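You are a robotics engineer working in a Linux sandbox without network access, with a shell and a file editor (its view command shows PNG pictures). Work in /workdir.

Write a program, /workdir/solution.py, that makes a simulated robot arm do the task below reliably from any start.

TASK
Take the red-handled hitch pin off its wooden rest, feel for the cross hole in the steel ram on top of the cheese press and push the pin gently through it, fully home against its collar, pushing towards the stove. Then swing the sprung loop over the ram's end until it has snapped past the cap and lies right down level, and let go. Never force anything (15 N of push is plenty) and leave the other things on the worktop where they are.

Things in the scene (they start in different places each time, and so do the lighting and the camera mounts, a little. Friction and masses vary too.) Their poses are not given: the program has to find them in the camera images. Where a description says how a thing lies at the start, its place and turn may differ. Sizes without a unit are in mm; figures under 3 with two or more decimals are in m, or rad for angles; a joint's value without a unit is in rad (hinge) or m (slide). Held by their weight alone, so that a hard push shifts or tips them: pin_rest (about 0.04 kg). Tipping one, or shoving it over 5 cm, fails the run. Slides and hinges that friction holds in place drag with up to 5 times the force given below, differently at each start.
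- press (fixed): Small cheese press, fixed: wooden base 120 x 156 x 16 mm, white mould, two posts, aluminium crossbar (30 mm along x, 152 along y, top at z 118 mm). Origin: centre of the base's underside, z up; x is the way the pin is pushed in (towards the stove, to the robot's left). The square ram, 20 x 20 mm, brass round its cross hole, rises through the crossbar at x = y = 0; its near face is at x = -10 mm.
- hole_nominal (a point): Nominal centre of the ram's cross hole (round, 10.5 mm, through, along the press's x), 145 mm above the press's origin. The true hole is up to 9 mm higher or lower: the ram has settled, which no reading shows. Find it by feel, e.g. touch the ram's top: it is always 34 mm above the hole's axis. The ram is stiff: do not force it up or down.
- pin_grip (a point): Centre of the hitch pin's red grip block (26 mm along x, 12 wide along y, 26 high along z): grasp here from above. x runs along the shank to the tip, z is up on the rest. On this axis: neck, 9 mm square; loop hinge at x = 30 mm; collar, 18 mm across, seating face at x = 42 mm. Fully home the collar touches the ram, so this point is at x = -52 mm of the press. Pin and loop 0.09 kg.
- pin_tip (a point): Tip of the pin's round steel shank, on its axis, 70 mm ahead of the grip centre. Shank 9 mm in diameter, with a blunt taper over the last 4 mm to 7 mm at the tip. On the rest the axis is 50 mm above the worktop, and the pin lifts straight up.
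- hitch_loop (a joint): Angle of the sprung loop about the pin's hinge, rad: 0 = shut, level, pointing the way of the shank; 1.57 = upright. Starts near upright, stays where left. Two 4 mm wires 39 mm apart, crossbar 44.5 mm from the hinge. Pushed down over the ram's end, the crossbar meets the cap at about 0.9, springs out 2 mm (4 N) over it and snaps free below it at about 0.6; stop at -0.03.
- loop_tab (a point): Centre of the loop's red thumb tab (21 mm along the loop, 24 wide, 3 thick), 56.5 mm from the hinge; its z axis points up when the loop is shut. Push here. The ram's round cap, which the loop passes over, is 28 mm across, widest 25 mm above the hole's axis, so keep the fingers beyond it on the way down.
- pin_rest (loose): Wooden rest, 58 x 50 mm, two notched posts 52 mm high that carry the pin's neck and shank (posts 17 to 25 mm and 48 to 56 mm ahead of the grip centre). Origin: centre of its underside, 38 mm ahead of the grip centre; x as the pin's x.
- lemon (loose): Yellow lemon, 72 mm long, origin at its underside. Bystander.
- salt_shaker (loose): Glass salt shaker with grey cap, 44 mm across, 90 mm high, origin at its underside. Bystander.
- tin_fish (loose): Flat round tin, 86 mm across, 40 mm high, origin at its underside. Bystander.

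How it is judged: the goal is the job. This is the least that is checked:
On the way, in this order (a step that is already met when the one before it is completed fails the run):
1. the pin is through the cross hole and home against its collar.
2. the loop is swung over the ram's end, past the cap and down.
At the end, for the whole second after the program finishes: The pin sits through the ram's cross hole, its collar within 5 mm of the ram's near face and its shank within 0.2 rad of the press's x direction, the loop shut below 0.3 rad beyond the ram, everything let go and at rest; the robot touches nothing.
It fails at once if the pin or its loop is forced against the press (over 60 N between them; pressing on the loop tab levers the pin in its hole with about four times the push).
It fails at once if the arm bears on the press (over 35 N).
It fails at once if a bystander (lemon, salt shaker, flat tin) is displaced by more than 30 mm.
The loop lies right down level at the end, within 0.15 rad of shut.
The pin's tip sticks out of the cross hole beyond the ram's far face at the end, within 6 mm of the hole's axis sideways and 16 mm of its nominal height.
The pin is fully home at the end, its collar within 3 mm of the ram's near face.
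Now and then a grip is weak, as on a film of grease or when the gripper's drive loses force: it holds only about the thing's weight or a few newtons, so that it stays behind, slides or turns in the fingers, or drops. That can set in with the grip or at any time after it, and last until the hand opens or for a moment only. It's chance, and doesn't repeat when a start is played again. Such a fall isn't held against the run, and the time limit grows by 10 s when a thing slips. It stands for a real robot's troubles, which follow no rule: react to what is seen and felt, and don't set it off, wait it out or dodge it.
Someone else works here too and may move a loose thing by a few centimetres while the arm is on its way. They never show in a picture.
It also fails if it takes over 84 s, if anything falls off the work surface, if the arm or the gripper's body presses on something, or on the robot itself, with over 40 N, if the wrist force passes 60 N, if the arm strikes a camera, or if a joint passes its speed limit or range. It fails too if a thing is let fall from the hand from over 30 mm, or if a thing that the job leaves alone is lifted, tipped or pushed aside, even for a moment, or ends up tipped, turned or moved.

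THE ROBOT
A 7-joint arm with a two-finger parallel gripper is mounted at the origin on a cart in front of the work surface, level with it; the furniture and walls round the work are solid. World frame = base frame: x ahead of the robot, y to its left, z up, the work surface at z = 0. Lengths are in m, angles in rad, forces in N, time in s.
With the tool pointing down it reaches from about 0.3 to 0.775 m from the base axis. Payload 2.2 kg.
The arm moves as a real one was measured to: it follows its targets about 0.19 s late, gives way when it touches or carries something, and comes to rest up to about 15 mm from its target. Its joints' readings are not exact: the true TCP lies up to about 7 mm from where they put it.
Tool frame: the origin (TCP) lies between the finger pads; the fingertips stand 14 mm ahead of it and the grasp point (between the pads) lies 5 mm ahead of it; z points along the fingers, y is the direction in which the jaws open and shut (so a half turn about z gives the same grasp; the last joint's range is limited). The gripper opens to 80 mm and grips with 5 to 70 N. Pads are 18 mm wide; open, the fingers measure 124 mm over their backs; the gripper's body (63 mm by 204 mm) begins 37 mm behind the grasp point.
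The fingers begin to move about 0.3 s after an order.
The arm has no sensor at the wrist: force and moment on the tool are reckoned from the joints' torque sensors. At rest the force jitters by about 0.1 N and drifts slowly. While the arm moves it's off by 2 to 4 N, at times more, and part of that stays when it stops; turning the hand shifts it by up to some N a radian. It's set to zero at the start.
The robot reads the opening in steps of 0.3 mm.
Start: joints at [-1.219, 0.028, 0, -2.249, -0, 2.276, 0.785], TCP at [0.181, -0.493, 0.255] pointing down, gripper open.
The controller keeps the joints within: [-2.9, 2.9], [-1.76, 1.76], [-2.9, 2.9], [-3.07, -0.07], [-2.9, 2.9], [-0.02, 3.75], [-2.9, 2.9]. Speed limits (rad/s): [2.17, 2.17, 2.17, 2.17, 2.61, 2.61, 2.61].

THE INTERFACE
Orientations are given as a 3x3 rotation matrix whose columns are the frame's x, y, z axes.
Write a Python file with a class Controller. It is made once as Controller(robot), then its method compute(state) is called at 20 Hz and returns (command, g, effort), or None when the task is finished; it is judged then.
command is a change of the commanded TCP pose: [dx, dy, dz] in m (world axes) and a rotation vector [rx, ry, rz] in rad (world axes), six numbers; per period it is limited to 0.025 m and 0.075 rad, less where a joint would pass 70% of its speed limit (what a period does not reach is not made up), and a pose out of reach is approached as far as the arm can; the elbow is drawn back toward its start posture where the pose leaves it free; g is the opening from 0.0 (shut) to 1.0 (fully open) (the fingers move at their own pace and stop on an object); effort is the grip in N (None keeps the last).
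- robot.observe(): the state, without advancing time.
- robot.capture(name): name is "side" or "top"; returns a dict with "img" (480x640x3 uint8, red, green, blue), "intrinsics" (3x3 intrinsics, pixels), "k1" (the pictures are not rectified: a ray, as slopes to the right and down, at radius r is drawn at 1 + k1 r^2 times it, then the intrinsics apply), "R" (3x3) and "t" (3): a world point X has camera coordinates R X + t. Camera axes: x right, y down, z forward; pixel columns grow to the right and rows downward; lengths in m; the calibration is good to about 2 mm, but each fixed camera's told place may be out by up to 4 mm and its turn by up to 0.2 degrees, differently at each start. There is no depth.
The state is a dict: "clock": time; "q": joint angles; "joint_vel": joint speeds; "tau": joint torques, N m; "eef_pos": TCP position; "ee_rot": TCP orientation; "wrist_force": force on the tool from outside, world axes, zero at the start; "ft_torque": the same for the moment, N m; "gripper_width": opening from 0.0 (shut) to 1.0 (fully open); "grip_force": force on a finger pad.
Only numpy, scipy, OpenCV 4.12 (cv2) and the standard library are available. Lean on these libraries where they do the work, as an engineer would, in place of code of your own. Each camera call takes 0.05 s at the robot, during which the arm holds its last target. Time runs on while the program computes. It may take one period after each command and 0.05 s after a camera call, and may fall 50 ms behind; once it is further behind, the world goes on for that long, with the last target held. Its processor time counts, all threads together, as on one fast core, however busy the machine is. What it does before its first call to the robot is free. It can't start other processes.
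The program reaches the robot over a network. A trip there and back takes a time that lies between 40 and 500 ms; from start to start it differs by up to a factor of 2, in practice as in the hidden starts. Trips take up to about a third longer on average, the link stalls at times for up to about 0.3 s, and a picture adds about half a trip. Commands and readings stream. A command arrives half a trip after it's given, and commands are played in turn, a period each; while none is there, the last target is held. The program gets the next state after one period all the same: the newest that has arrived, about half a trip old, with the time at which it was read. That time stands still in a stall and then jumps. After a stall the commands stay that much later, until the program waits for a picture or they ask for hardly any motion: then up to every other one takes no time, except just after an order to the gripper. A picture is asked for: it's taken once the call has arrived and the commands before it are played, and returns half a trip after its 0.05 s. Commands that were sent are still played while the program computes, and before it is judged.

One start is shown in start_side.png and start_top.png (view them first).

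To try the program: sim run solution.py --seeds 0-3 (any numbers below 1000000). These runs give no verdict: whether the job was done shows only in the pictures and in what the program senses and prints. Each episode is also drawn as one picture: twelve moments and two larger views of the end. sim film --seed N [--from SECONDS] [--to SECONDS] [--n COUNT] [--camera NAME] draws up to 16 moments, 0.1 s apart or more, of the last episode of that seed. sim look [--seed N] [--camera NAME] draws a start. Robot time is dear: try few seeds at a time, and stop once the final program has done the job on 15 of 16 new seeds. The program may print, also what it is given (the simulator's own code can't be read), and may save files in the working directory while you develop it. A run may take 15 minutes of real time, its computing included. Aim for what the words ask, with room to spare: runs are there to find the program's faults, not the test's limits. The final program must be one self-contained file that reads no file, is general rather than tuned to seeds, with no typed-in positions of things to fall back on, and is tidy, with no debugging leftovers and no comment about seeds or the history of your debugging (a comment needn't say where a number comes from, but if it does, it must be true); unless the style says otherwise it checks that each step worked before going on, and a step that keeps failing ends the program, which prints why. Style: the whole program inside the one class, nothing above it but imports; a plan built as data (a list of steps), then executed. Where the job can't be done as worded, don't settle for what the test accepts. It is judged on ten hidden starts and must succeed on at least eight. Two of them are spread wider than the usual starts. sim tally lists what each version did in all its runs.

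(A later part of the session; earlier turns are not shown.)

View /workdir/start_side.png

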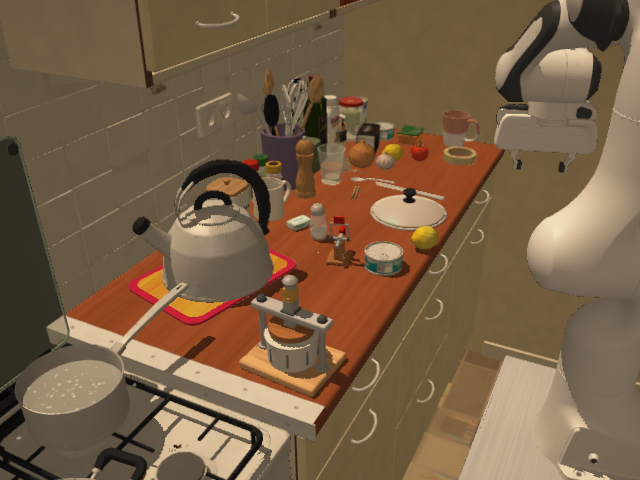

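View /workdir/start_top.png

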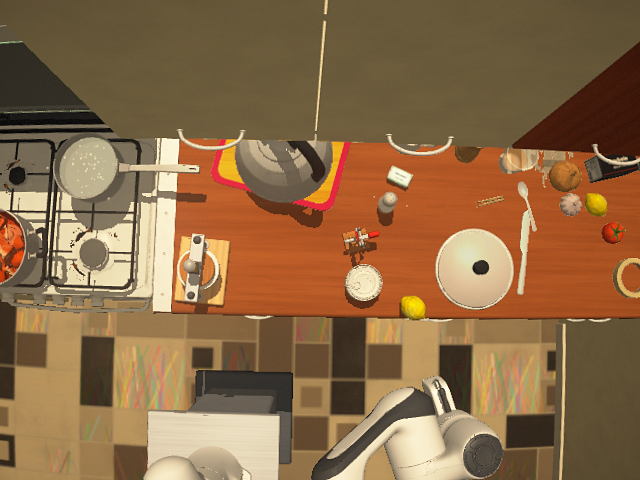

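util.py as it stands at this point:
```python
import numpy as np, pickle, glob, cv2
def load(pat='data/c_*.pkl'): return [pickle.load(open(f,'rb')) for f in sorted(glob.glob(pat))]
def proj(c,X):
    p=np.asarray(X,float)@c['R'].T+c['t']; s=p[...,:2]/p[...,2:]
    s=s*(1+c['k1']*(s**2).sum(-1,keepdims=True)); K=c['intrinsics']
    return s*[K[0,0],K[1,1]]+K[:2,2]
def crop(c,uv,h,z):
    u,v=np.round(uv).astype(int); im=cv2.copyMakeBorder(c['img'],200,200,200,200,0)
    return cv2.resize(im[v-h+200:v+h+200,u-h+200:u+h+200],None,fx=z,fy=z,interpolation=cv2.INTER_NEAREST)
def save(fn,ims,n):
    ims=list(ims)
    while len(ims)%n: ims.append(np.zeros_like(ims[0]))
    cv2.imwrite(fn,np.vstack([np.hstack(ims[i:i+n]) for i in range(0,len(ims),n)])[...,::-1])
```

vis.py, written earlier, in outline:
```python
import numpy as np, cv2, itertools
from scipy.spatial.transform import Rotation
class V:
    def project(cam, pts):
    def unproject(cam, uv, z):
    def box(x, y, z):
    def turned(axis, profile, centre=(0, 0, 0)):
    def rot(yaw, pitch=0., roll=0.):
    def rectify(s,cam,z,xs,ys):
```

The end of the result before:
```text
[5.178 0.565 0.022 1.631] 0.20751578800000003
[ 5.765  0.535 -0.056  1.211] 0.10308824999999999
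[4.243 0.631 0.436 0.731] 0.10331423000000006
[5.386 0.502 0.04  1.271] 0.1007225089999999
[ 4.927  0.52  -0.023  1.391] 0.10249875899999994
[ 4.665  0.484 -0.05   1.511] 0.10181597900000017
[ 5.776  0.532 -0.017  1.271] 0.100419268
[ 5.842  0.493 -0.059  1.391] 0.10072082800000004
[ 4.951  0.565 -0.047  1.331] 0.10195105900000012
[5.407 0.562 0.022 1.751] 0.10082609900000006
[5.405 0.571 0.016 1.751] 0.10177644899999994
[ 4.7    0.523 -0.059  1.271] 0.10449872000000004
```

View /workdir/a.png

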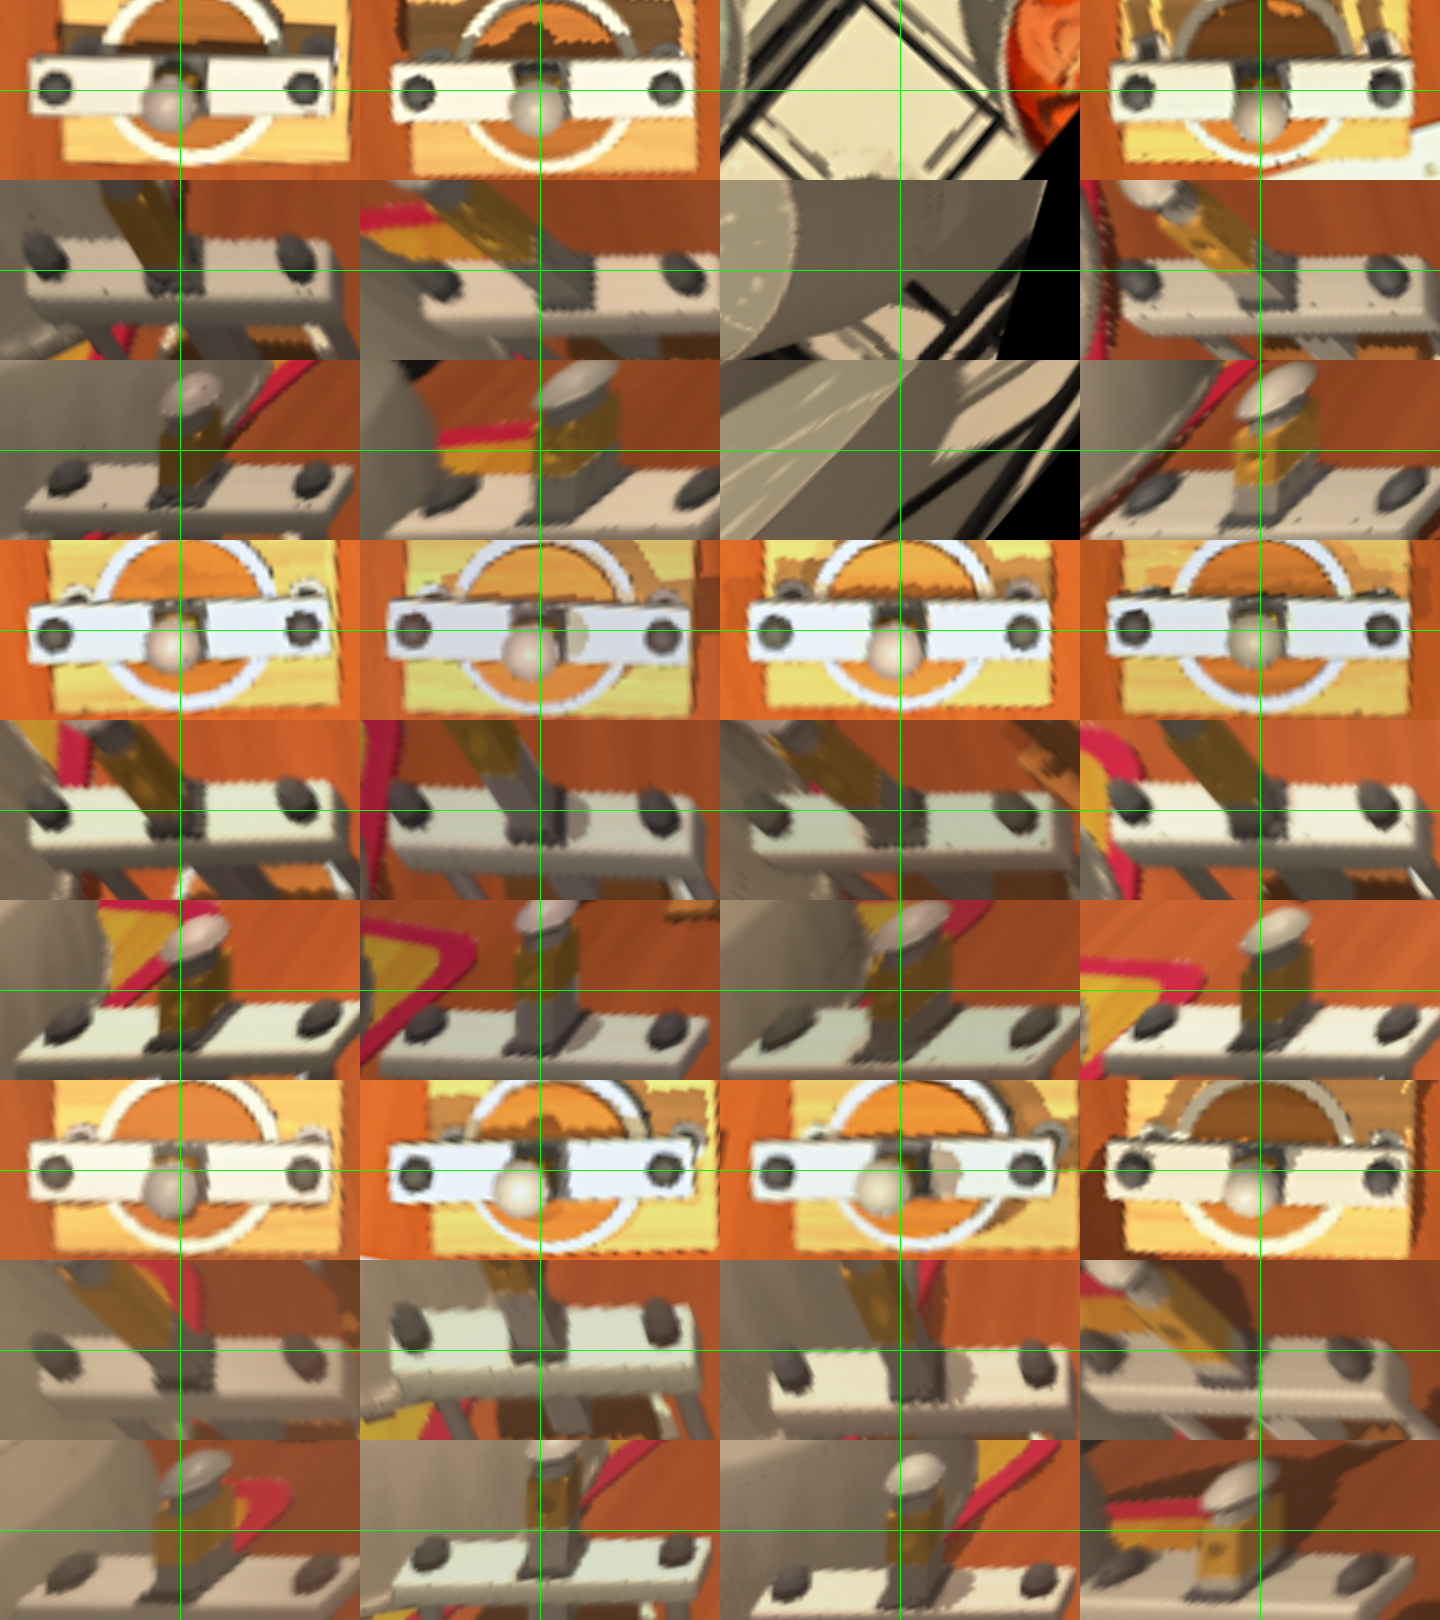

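```bash
cd /workdir; cat > vis.py <<'E'
import numpy as np, cv2, itertools
from scipy.spatial.transform import Rotation
from scipy.optimize import least_squares
class V:
    def __init__(self):
        box, turned = self.box, self.turned
        self.press_frame = [("side", box((-15, 15), (-76, 76), (106, 118))),
                            ("bar", box((-14.5, 14.5), (-75.5, 75.5), (118,))),
                            ("dark", box((-14, 14), (-14, 14), (118, 119))),
                            ("knob", turned(2, [(118, 8.5), (122, 8.5), (125, 5)], (0, 62.5, 0))),
                            ("knob", turned(2, [(118, 8.5), (122, 8.5), (125, 5)], (0, -62.5, 0)))]
        self.pin_body = [("red", box((-13, 13), (-6, 6), (-13, 13))),
                         ("steel", box((13, 38), (-4.5, 4.5), (-4.5, 4.5))),
                         ("steel", turned(0, [(38, 9), (42, 9)])),
                         ("steel", turned(0, [(42, 4.5), (66, 4.5), (70, 3.5)])),
                         ("steel", turned(1, [(-22, 3), (22, 3)], (30, 0, 0)))]
        self.pin_loop = [("steel", turned(0, [(0, 2), (44.5, 2)], (0, 19.5, 0))),
                         ("steel", turned(0, [(0, 2), (44.5, 2)], (0, -19.5, 0))),
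                         ("steel", turned(1, [(-21, 2), (21, 2)], (44.5, 0, 0))),
                         ("red", box((46, 67), (-12, 12), (-1.5, 1.5)))]
    @staticmethod
    def project(cam, pts):
        p = np.asarray(pts, float) @ cam["R"].T + cam["t"]
        s = p[..., :2] / p[..., 2:]
        s = s * (1 + cam["k1"] * (s * s).sum(-1, keepdims=True))
        K = cam["intrinsics"]
        return s * [K[0, 0], K[1, 1]] + K[:2, 2]
    @staticmethod
    def unproject(cam, uv, z):
        s = cv2.undistortPoints(np.array(uv, float).reshape(-1, 1, 2), cam["intrinsics"], np.array([cam["k1"], 0, 0, 0]))[:, 0]
        rays = np.c_[s, np.ones(len(s))] @ cam["R"]
        eye = -cam["R"].T @ cam["t"]
        return eye + rays * ((z - eye[2]) / rays[:, 2:])
    @staticmethod
    def box(x, y, z):
        return np.array(list(itertools.product(x, y, z)), float) / 1000
    @staticmethod
    def turned(axis, profile, centre=(0, 0, 0)):
        a = np.arange(12) * np.pi / 6
        rings = [np.c_[np.full(12, h), r * np.cos(a), r * np.sin(a)] for h, r in profile]
        return (np.roll(np.vstack(rings), axis, 1) + centre) / 1000
    @staticmethod
    def rot(yaw, pitch=0., roll=0.):
        return Rotation.from_euler("ZYX", [yaw, pitch, roll]).as_matrix()
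    def rectify(s,cam,z,xs,ys):
        X,Y=np.meshgrid(xs,ys,indexing='ij')
        uv=s.project(cam,np.dstack([X,Y,np.full_like(X,z)])).astype(np.float32)
        return cv2.remap(cam['img'],uv,None,cv2.INTER_LINEAR)
    def press_parts(self,p):
        x,y,yaw,hole=p; h=hole*1000
        parts=self.press_frame+[("ram",self.box((-10,10),(-10,10),(119,h-14))),
            ("brass",self.box((-10,10),(-10,10),(h-14,h+14))),
            ("neck",self.turned(2,[(h+14,10),(h+22,10)])),
            ("cap",self.turned(2,[(h+21,12),(h+25,14),(h+29,12.5),(h+32.5,7.7),(h+34,1)]))]
        R=self.rot(yaw)
        return [(m,v@R.T+[x,y,0]) for m,v in parts]
    def pin_parts(self,p,cam):
        R=self.rot(*p[3:6]); L=R@self.rot(0,-p[6])
        parts=[(m,v@R.T+p[:3]) for m,v in self.pin_body]+[(m,v@L.T+p[:3]+.03*R[:,0]) for m,v in self.pin_loop]
        return sorted(parts,key=lambda part:-part[1].mean(0)@cam['R'][2])
    def draw(self,cam,parts,corner,size,colours,n=4):
        canvas=np.zeros((size[1]*n,size[0]*n,4),np.uint8)
        uv=(self.project(cam,np.vstack([v for _,v in parts]))-corner+.5)*n-.5
        uv=np.round(uv*16).astype(np.int32); i=0
        for m,v in parts:
            cv2.fillConvexPoly(canvas,cv2.convexHull(uv[i:i+len(v)]),colours[m],cv2.LINE_8,4); i+=len(v)
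        return cv2.GaussianBlur(cv2.resize(canvas,tuple(size),interpolation=cv2.INTER_AREA).astype(np.float32),(0,0),self.blur)/255
    blur=.7
    @staticmethod
    def features(img,w):
        f=img.astype(np.float32)+6
        s=f.sum(2)
        return np.dstack([f[...,1]/s*2,f[...,2]/s*2,np.sqrt(s/800)*w+.02]).clip(0,1)
    def window(self,cam,parts,m):
        uv=self.project(cam,np.vstack([v for _,v in parts]))
        lo=np.clip(uv.min(0)-m,0,[630,470]).astype(int); hi=np.clip(uv.max(0)+m,lo+8,[640,480]).astype(int)
        return lo,hi-lo
    def view(self,cam,parts,w):
        lo,size=self.window(cam,parts,7)
        raw=self.features(cam['img'][lo[1]:lo[1]+size[1],lo[0]:lo[0]+size[0]],w)
        f=cv2.GaussianBlur(raw,(0,0),.55)
        names=sorted({m for m,_ in parts}); cov=[]
        for i in range(0,len(names),4):
            col={m:tuple(255*(m==k) for k in (names[i:i+4]+['']*3)[:4]) for m in names}
            cov.append(self.draw(cam,parts,lo,size,col))
        cov=np.dstack(cov)[...,:len(names)]; a=cov.sum(2,keepdims=True)
        out=(a[...,0]<.04).astype(np.float32)+1e-6
        bg=cv2.GaussianBlur(f*out[...,None],(0,0),2)/cv2.GaussianBlur(out,(0,0),2)[...,None]
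        C=cov.reshape(-1,len(names))**2
        col=np.linalg.lstsq(C.T@cov.reshape(-1,len(names))+1e-3*np.eye(len(names)),C.T@(f-(1-a)*bg).reshape(-1,3),rcond=None)[0].clip(0,1)
        colours={m:(*(255*c).tolist(),255) for m,c in zip(names,col)}
        near=cv2.dilate(a,np.ones((3,3)))>.04
        def res(parts):
            d=self.draw(cam,parts,lo,size,colours)
            s=d[...,:3]+(1-d[...,3:])*bg
            self.dbg=(f,s)
            return (s-f)[near].ravel()
        return res
    def fit(self,cams,model,p,step,w,rounds=6):
        p=np.array(p,float); step=np.array(step,float); free=np.flatnonzero(step)
        for _ in range(rounds):
            views=[(c,self.view(c,model(p,c),w)) for c in cams]
            res=lambda q:np.concatenate([r(model(q,c)) for c,r in views])
            J=np.stack([(res(p+d)-res(p-d))/2 for d in np.diag(step)[free]],1)
            for _ in range(2):
                r=res(p); wt=1/(1+(r/.1)**2)
                d=-np.linalg.solve(J.T@(J*wt[:,None])+1e-3*np.eye(len(free)),J.T@(wt*r))
                p[free]+=np.clip(d,-2,2)*step[free]
            if np.abs(d).max()<.03: break
        return p,np.sqrt(np.mean(r*r))
    def coarse_press(s,cam):
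        step=.003
        xs,ys=np.arange(.25,.8,step),np.arange(-.5,.5,step)
        flat=s.rectify(cam,.118,xs,ys).astype(np.float32)
        pale=np.sqrt(flat.min(2)); warm=(flat[...,0]-flat[...,2])/(flat[...,0]+10)
        u,v=np.meshgrid(*[np.arange(-28,29)*step*1000]*2,indexing='ij')
        best=[]
        mean=lambda im,m:cv2.filter2D(im,-1,(m/m.sum()).astype(np.float32))
        for yaw in np.pi/2+np.arange(-.96,.97,.08):
            x,y=np.abs(u*np.cos(yaw)+v*np.sin(yaw)),v*np.cos(yaw)-u*np.sin(yaw)
            k1,k2=np.hypot(x,y-62.5)<7,np.hypot(x,y+62.5)<7
            bar=(x<14)&(abs(y)<75)&(abs(y)>20)&(np.hypot(x,abs(y)-62.5)>10)
            beside=(x>18)&(x<40)&(abs(y)<80)
            sc=(mean(pale,bar)-np.maximum(mean(pale,k1),mean(pale,k2))).clip(0)*(mean(warm,beside)-mean(warm,bar))
            _,sc,_,(j,i)=cv2.minMaxLoc(sc)
            best.append((sc,xs[i],ys[j],yaw))
        return max(best)
    def press_in(self,cam,p):
        grey={'side':110,'bar':230,'dark':70,'knob':50,'ram':90,'brass':30,'neck':80,'cap':180}
        parts=self.press_parts(p); lo,size=self.window(cam,parts,2)
        t=self.draw(cam,parts,lo,size,{m:(g,0,0,255) for m,g in grey.items()})
        mask=(t[...,3]>.5).astype(np.float32); m=12
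        area=cv2.getRectSubPix(cam['img'][...,2].astype(np.float32),tuple(size+2*m),tuple(lo+(size-1)/2))
        sc=np.nan_to_num(cv2.matchTemplate(area,t[...,0].copy(),cv2.TM_CCOEFF_NORMED,mask=mask))
        _,s,_,loc=cv2.minMaxLoc(sc)
        xy=self.unproject(cam,self.project(cam,[p[0],p[1],.118])+loc-m,.118)[0,:2]
        return np.r_[xy,p[2:]],s
    @staticmethod
    def colour_maps(img):
        r,g,b=np.moveaxis(img.astype(np.float32)+4,2,0)
        red=((.34-np.maximum(g,b)/r)/.1).clip(0,1)*((r-30)/20).clip(0,1)
        grey=((np.minimum(g,b)/r-.4)/.25).clip(0,1)
        return red,grey
    def coarse_pin(self,cam):
        red,grey=self.colour_maps(cam['img'])
        n,lab,st,cen=cv2.connectedComponentsWithStats((red>.5).astype(np.uint8))
        best=[]
        yaw=np.arange(0,2*np.pi,.06)
        pts=np.array([(x,0) for x in (-9,-3,3,9, 17,22,27,48,54,60,66)]+[(x,y) for x in (-6,6,18,62) for y in (-14,14)]+[(-22,0),(80,0)])/1000
        for i in range(1,n):
            if not 20<st[i,4]<200: continue
            c=self.unproject(cam,cen[i],.055)[0]
            if not .28<np.hypot(*c[:2])<.8: continue
            z=(pts[:,0]+1j*pts[:,1])*np.exp(1j*yaw)[:,None]+c[0]+1j*c[1]
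            uv=self.project(cam,np.dstack([z.real,z.imag,np.full(z.shape,.053)])).astype(np.float32)
            r,g=cv2.remap(red,uv,None,1),cv2.remap(grey,uv,None,1)
            sc=r[:,:4].mean(1)*np.maximum(g,.5*r)[:,4:11].mean(1)-(r+g)[:,11:].mean(1)
            best.append((sc.max(),c[0],c[1],yaw[sc.argmax()]))
        return sorted(best)[::-1]
E
cat > t1.py <<'E'
from util import *; from vis import *; import time
np.set_printoptions(suppress=True,precision=4,linewidth=160)
D=load(); v=V(); ims=[]
def dbg():
    f,s=v.dbg; im=np.zeros((80,200,3),np.uint8); h,w=f.shape[:2]
    im[:h,:w]=(f*255)[:80,:100]; im[:h,100:100+w]=(s*255).clip(0,255)[:80,:100]; return cv2.resize(im,None,fx=2,fy=2,interpolation=0)
for d in D:
    t=time.process_time(); b=v.coarse_press(d['top']); 
    M=lambda p,c:v.press_parts(p)
    p,e=v.fit([d['top']],M,[*b[1:],.145],[.001,.001,.015,0],.9); ims.append(dbg())
    q,s=v.press_in(d['side'],p)
    q,_=v.fit([d['side']],M,q,[.001,.001,0,0],.9,2)
    hs=np.arange(.136,.155,.003); c=[np.mean(v.view(d['side'],v.press_parts([*q[:3],h]),.9)(v.press_parts([*q[:3],h]))**2) for h in hs]
    q[3]=hs[np.argmin(c)]
    q,e2=v.fit([d['side']],M,q,[.001,.001,.015,.001],.9); ims.append(dbg())
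    print(round(b[0],2),p,q-p+[0,0,0,.145],np.array([s,e,e2,time.process_time()-t]))
    b=v.coarse_pin(d['top']); 
    p,e=v.fit([d['top']],v.pin_parts,[b[0][1],b[0][2],.05,b[0][3],0,0,1.45],[.001,.001,0,.03,0,0,.04],.1); i1=dbg()
    print('    ',np.array([x[0] for x in b[:3]]),p,e); ims.append(i1)
save('a.png',ims,3)
E
python3 t1.py
```

View /workdir/a.png

```text
2.16 [0.565  0.0203 1.6307 0.145 ] [ 0.0022  0.0006 -0.0085  0.1392] [0.9289 0.0356 0.0255 0.4326]
     [0.9199 0.1522 0.1301] [ 0.5481 -0.2794  0.05    1.694   0.      0.      1.3701] 0.03010173
2.52 [ 0.5341 -0.0555  1.2299  0.145 ] [-0.0094  0.0112 -0.0009  0.1504] [0.8871 0.0284 0.028  0.4374]
     [0.9398 0.1118 0.0001] [ 0.5013 -0.4073  0.05    1.6483  0.      0.      1.4731] 0.077329546
1.56 [0.5356 0.011  1.885  0.145 ] [ 0.002  -0.0051 -0.0044  0.1421] [0.9167 0.0323 0.0265 0.4144]
     [1.     0.3266 0.2483] [ 0.4861 -0.3888  0.05    1.5903  0.      0.      1.426 ] 0.028669126
1.99 [0.5016 0.0406 1.2834 0.145 ] [-0.0021  0.0083 -0.0086  0.1472] [0.844  0.0363 0.038  0.4298]
     [1.     0.2144 0.0773] [ 0.5394 -0.3738  0.05    1.3885  0.      0.      1.3964] 0.040515434
3.21 [ 0.5203 -0.0229  1.419   0.145 ] [0.0007 0.0012 0.0002 0.1381] [0.907  0.0395 0.0336 0.4279]
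     [0.3964 0.3706 0.2494] [ 0.5109 -0.45    0.05    1.0583  0.      0.      1.4614] 0.031382903
2.46 [ 0.4849 -0.0487  1.4853  0.145 ] [-0.0002  0.0031 -0.012   0.1547] [0.8448 0.0302 0.0277 0.4088]
     [0.5256 0.2969 0.038 ] [ 0.5261 -0.3591  0.05    1.6311  0.      0.      1.4629] 0.023713032
2.95 [ 0.5327 -0.0168  1.2728  0.145 ] [0.0017 0.0051 0.0015 0.1474] [0.9352 0.0313 0.0273 0.4351]
     [0.4358 0.3416 0.2616] [ 0.5291 -0.191   0.05    2.1691  0.      0.      1.4297] 0.029752202
3.08 [ 0.4937 -0.0602  1.3815  0.145 ] [-0.0009  0.0027 -0.0082  0.1426] [0.9404 0.031  0.0293 0.4324]
     [0.6845 0.2265 0.2115] [ 0.5173 -0.4276  0.05    1.3742  0.      0.      1.3342] 0.027683763
2.19 [ 0.5651 -0.0461  1.3243  0.145 ] [-0.0019  0.0072 -0.0054  0.1453] [0.9486 0.0293 0.0194 0.4163]
     [0.9229 0.2792] [ 0.5411 -0.2446  0.05    1.5485  0.      0.      1.4154] 0.021814687
3.16 [0.5618 0.0224 1.7708 0.145 ] [ 0.0018 -0.0067 -0.0013  0.1537] [0.8885 0.0332 0.0247 0.4111]
     [0.371  0.246  0.2378] [0.4627 0.5249 0.05   3.3853 0.     0.     1.4164] 0.057797544
Traceback (most recent call last):
  File "/workdir/t1.py", line 15, in <module>
    q,e2=v.fit([d['side']],M,q,[.001,.001,.015,.001],.9); ims.append(dbg())
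                                                                     ~~~^^
  File "/workdir/t1.py", line 6, in dbg
    im[:h,:w]=(f*255)[:80,:100]; im[:h,100:100+w]=(s*255).clip(0,255)[:80,:100]; return cv2.resize(im,None,fx=2,fy=2,interpolation=0)
    ~~^^^^^^^
ValueError: could not broadcast input array from shape (66,100,3) into shape (66,102,3)
```

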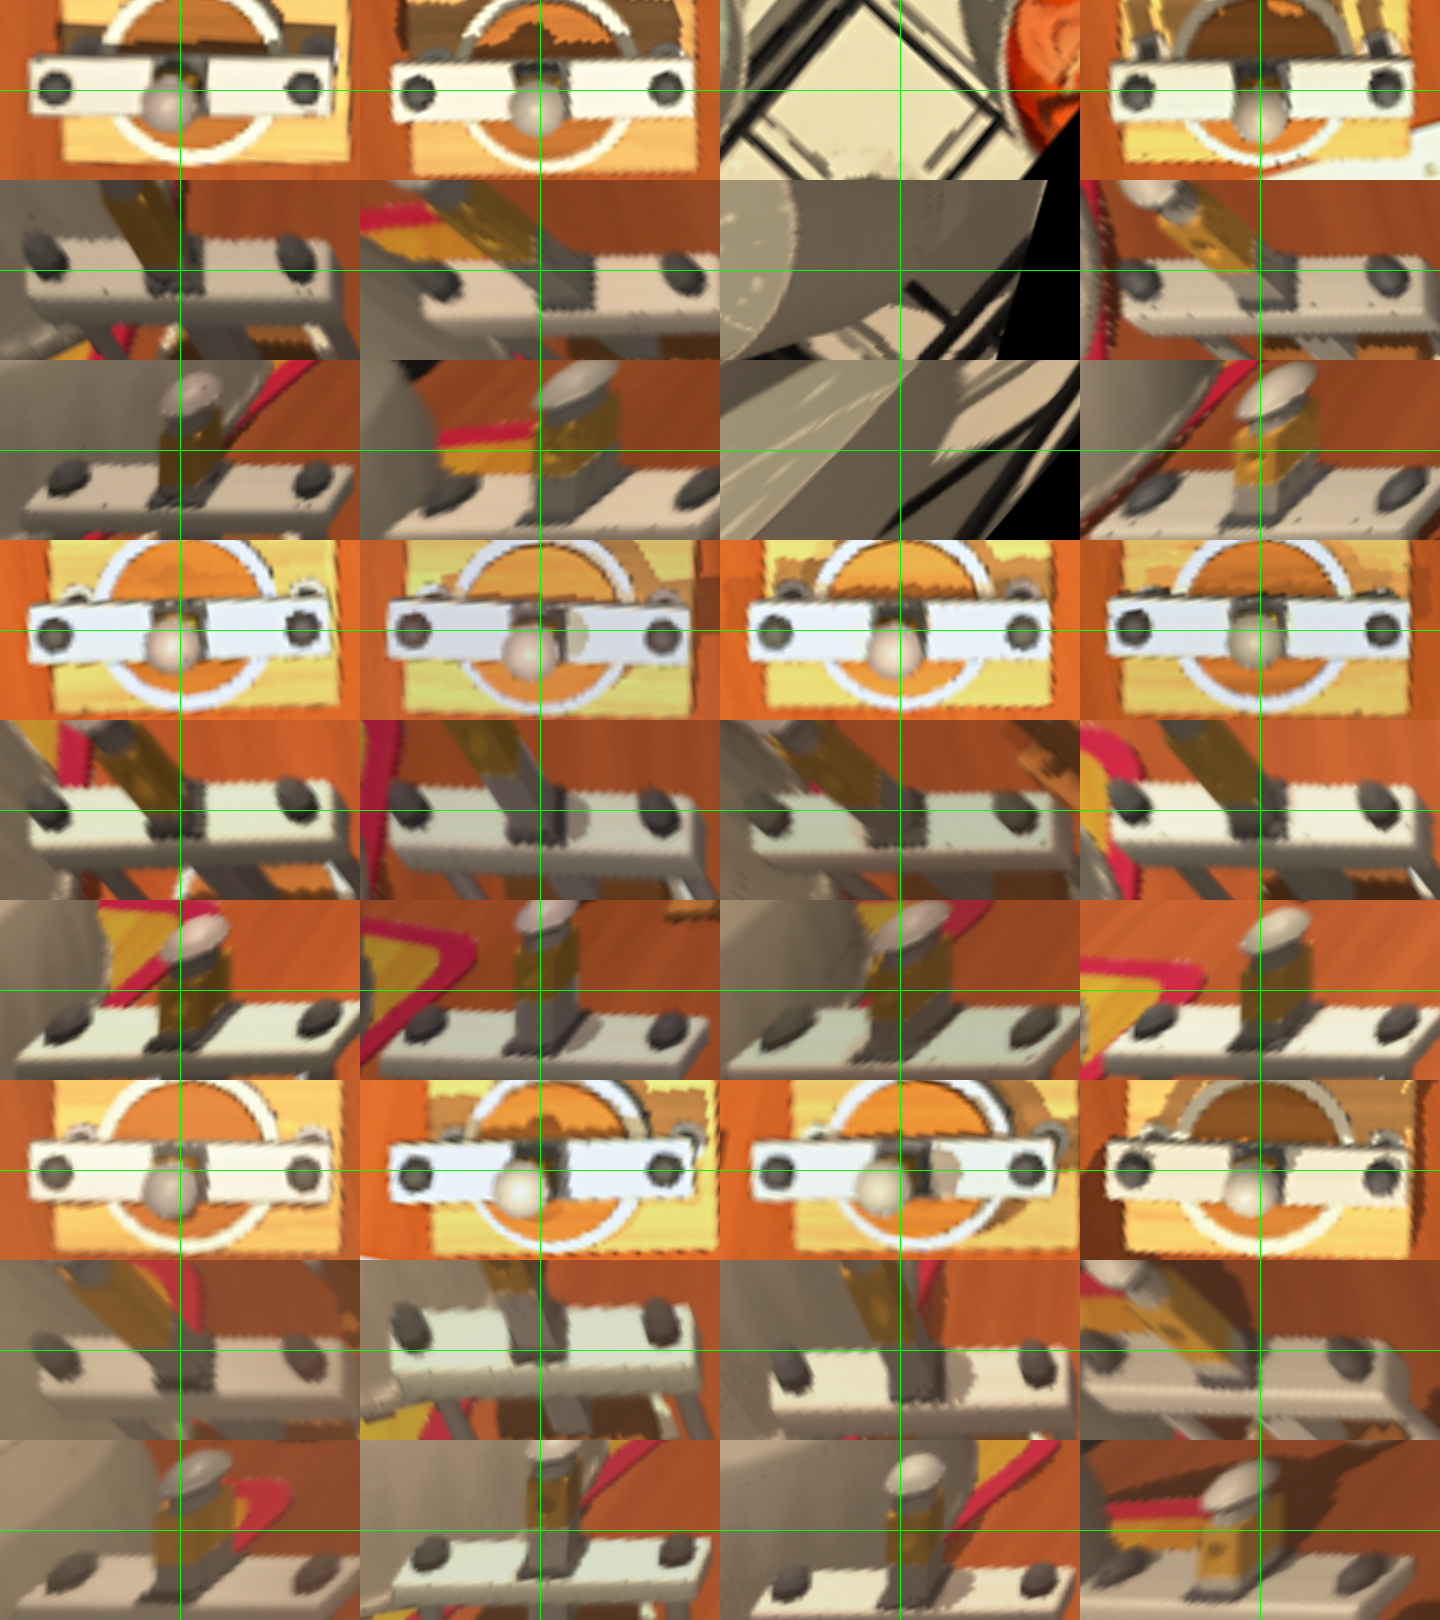

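```bash
cd /workdir; sed -i 's/h,w=f.shape\[:2\]/f=f[:80,:100]; h,w=f.shape[:2]/' t1.py; python3 t1.py | tail -4; python3 -c "
from util import *; from vis import *
D=load(); v=V(); ims=[]
for d in D:
    im=d['top']['img'][190:320,260:440]; r,g=v.colour_maps(im); ims.append(cv2.resize((np.dstack([r,g,g])*255).astype('uint8'),None,fx=2,fy=2,interpolation=0))
    f=im.reshape(-1,3)+4.; q=f[:,1]/f[:,0]; m=np.median(f,0); red=np.median(f[np.argsort(q)[:30]],0); print(m,(m/m[0]).round(2),red,(red/red[0]).round(2))
save('b.png',ims,4)"
```

View /workdir/a.png

View /workdir/b.png

```text
2.74 [0.5695 0.0155 1.7642 0.145 ] [-0.0098  0.0127  0.0061  0.1507] [0.8949 0.036  0.0308 0.4291]
     [0.8223 0.2712 0.0988] [ 0.4815 -0.2687  0.05    1.1386  0.      0.      1.4322] 0.028958926
1.8 [ 0.5246 -0.0576  1.2419  0.145 ] [ 0.0137  0.0011 -0.0064  0.1391] [0.7181 0.0353 0.0333 0.4215]
     [1.     0.3361 0.0881] [ 0.514  -0.4175  0.05    1.5923  0.      0.      1.4647] 0.07693444
[193.  96.  44.] [1.   0.5  0.23] [236.5  27.5  62.5] [1.   0.12 0.26]
[191.  96.  42.] [1.   0.5  0.22] [234.5  24.    6. ] [1.   0.1  0.03]
[183.  91.  38.] [1.   0.5  0.21] [249.5  29.5   6.5] [1.   0.12 0.03]
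[194.  95.  39.] [1.   0.49 0.2 ] [219.5  20.5   6.5] [1.   0.09 0.03]
[223. 108.  44.] [1.   0.48 0.2 ] [198.   25.   13.5] [1.   0.13 0.07]
[193.  96.  45.] [1.   0.5  0.23] [180.   41.   64.5] [1.   0.23 0.36]
[227. 112.  45.] [1.   0.49 0.2 ] [198.   26.5  33. ] [1.   0.13 0.17]
[188.  92.  38.] [1.   0.49 0.2 ] [183.5  23.5  11.5] [1.   0.13 0.06]
[190.  96.  45.] [1.   0.51 0.24] [235.   43.5  28.5] [1.   0.19 0.12]
[226. 111.  45.] [1.   0.49 0.2 ] [147.5  12.5   4.5] [1.   0.08 0.03]
[211. 103.  42.] [1.   0.49 0.2 ] [205.5  25.5  55.5] [1.   0.12 0.27]
[188.  92.  41.] [1.   0.49 0.22] [237.  24.   5.] [1.   0.1  0.02]
```

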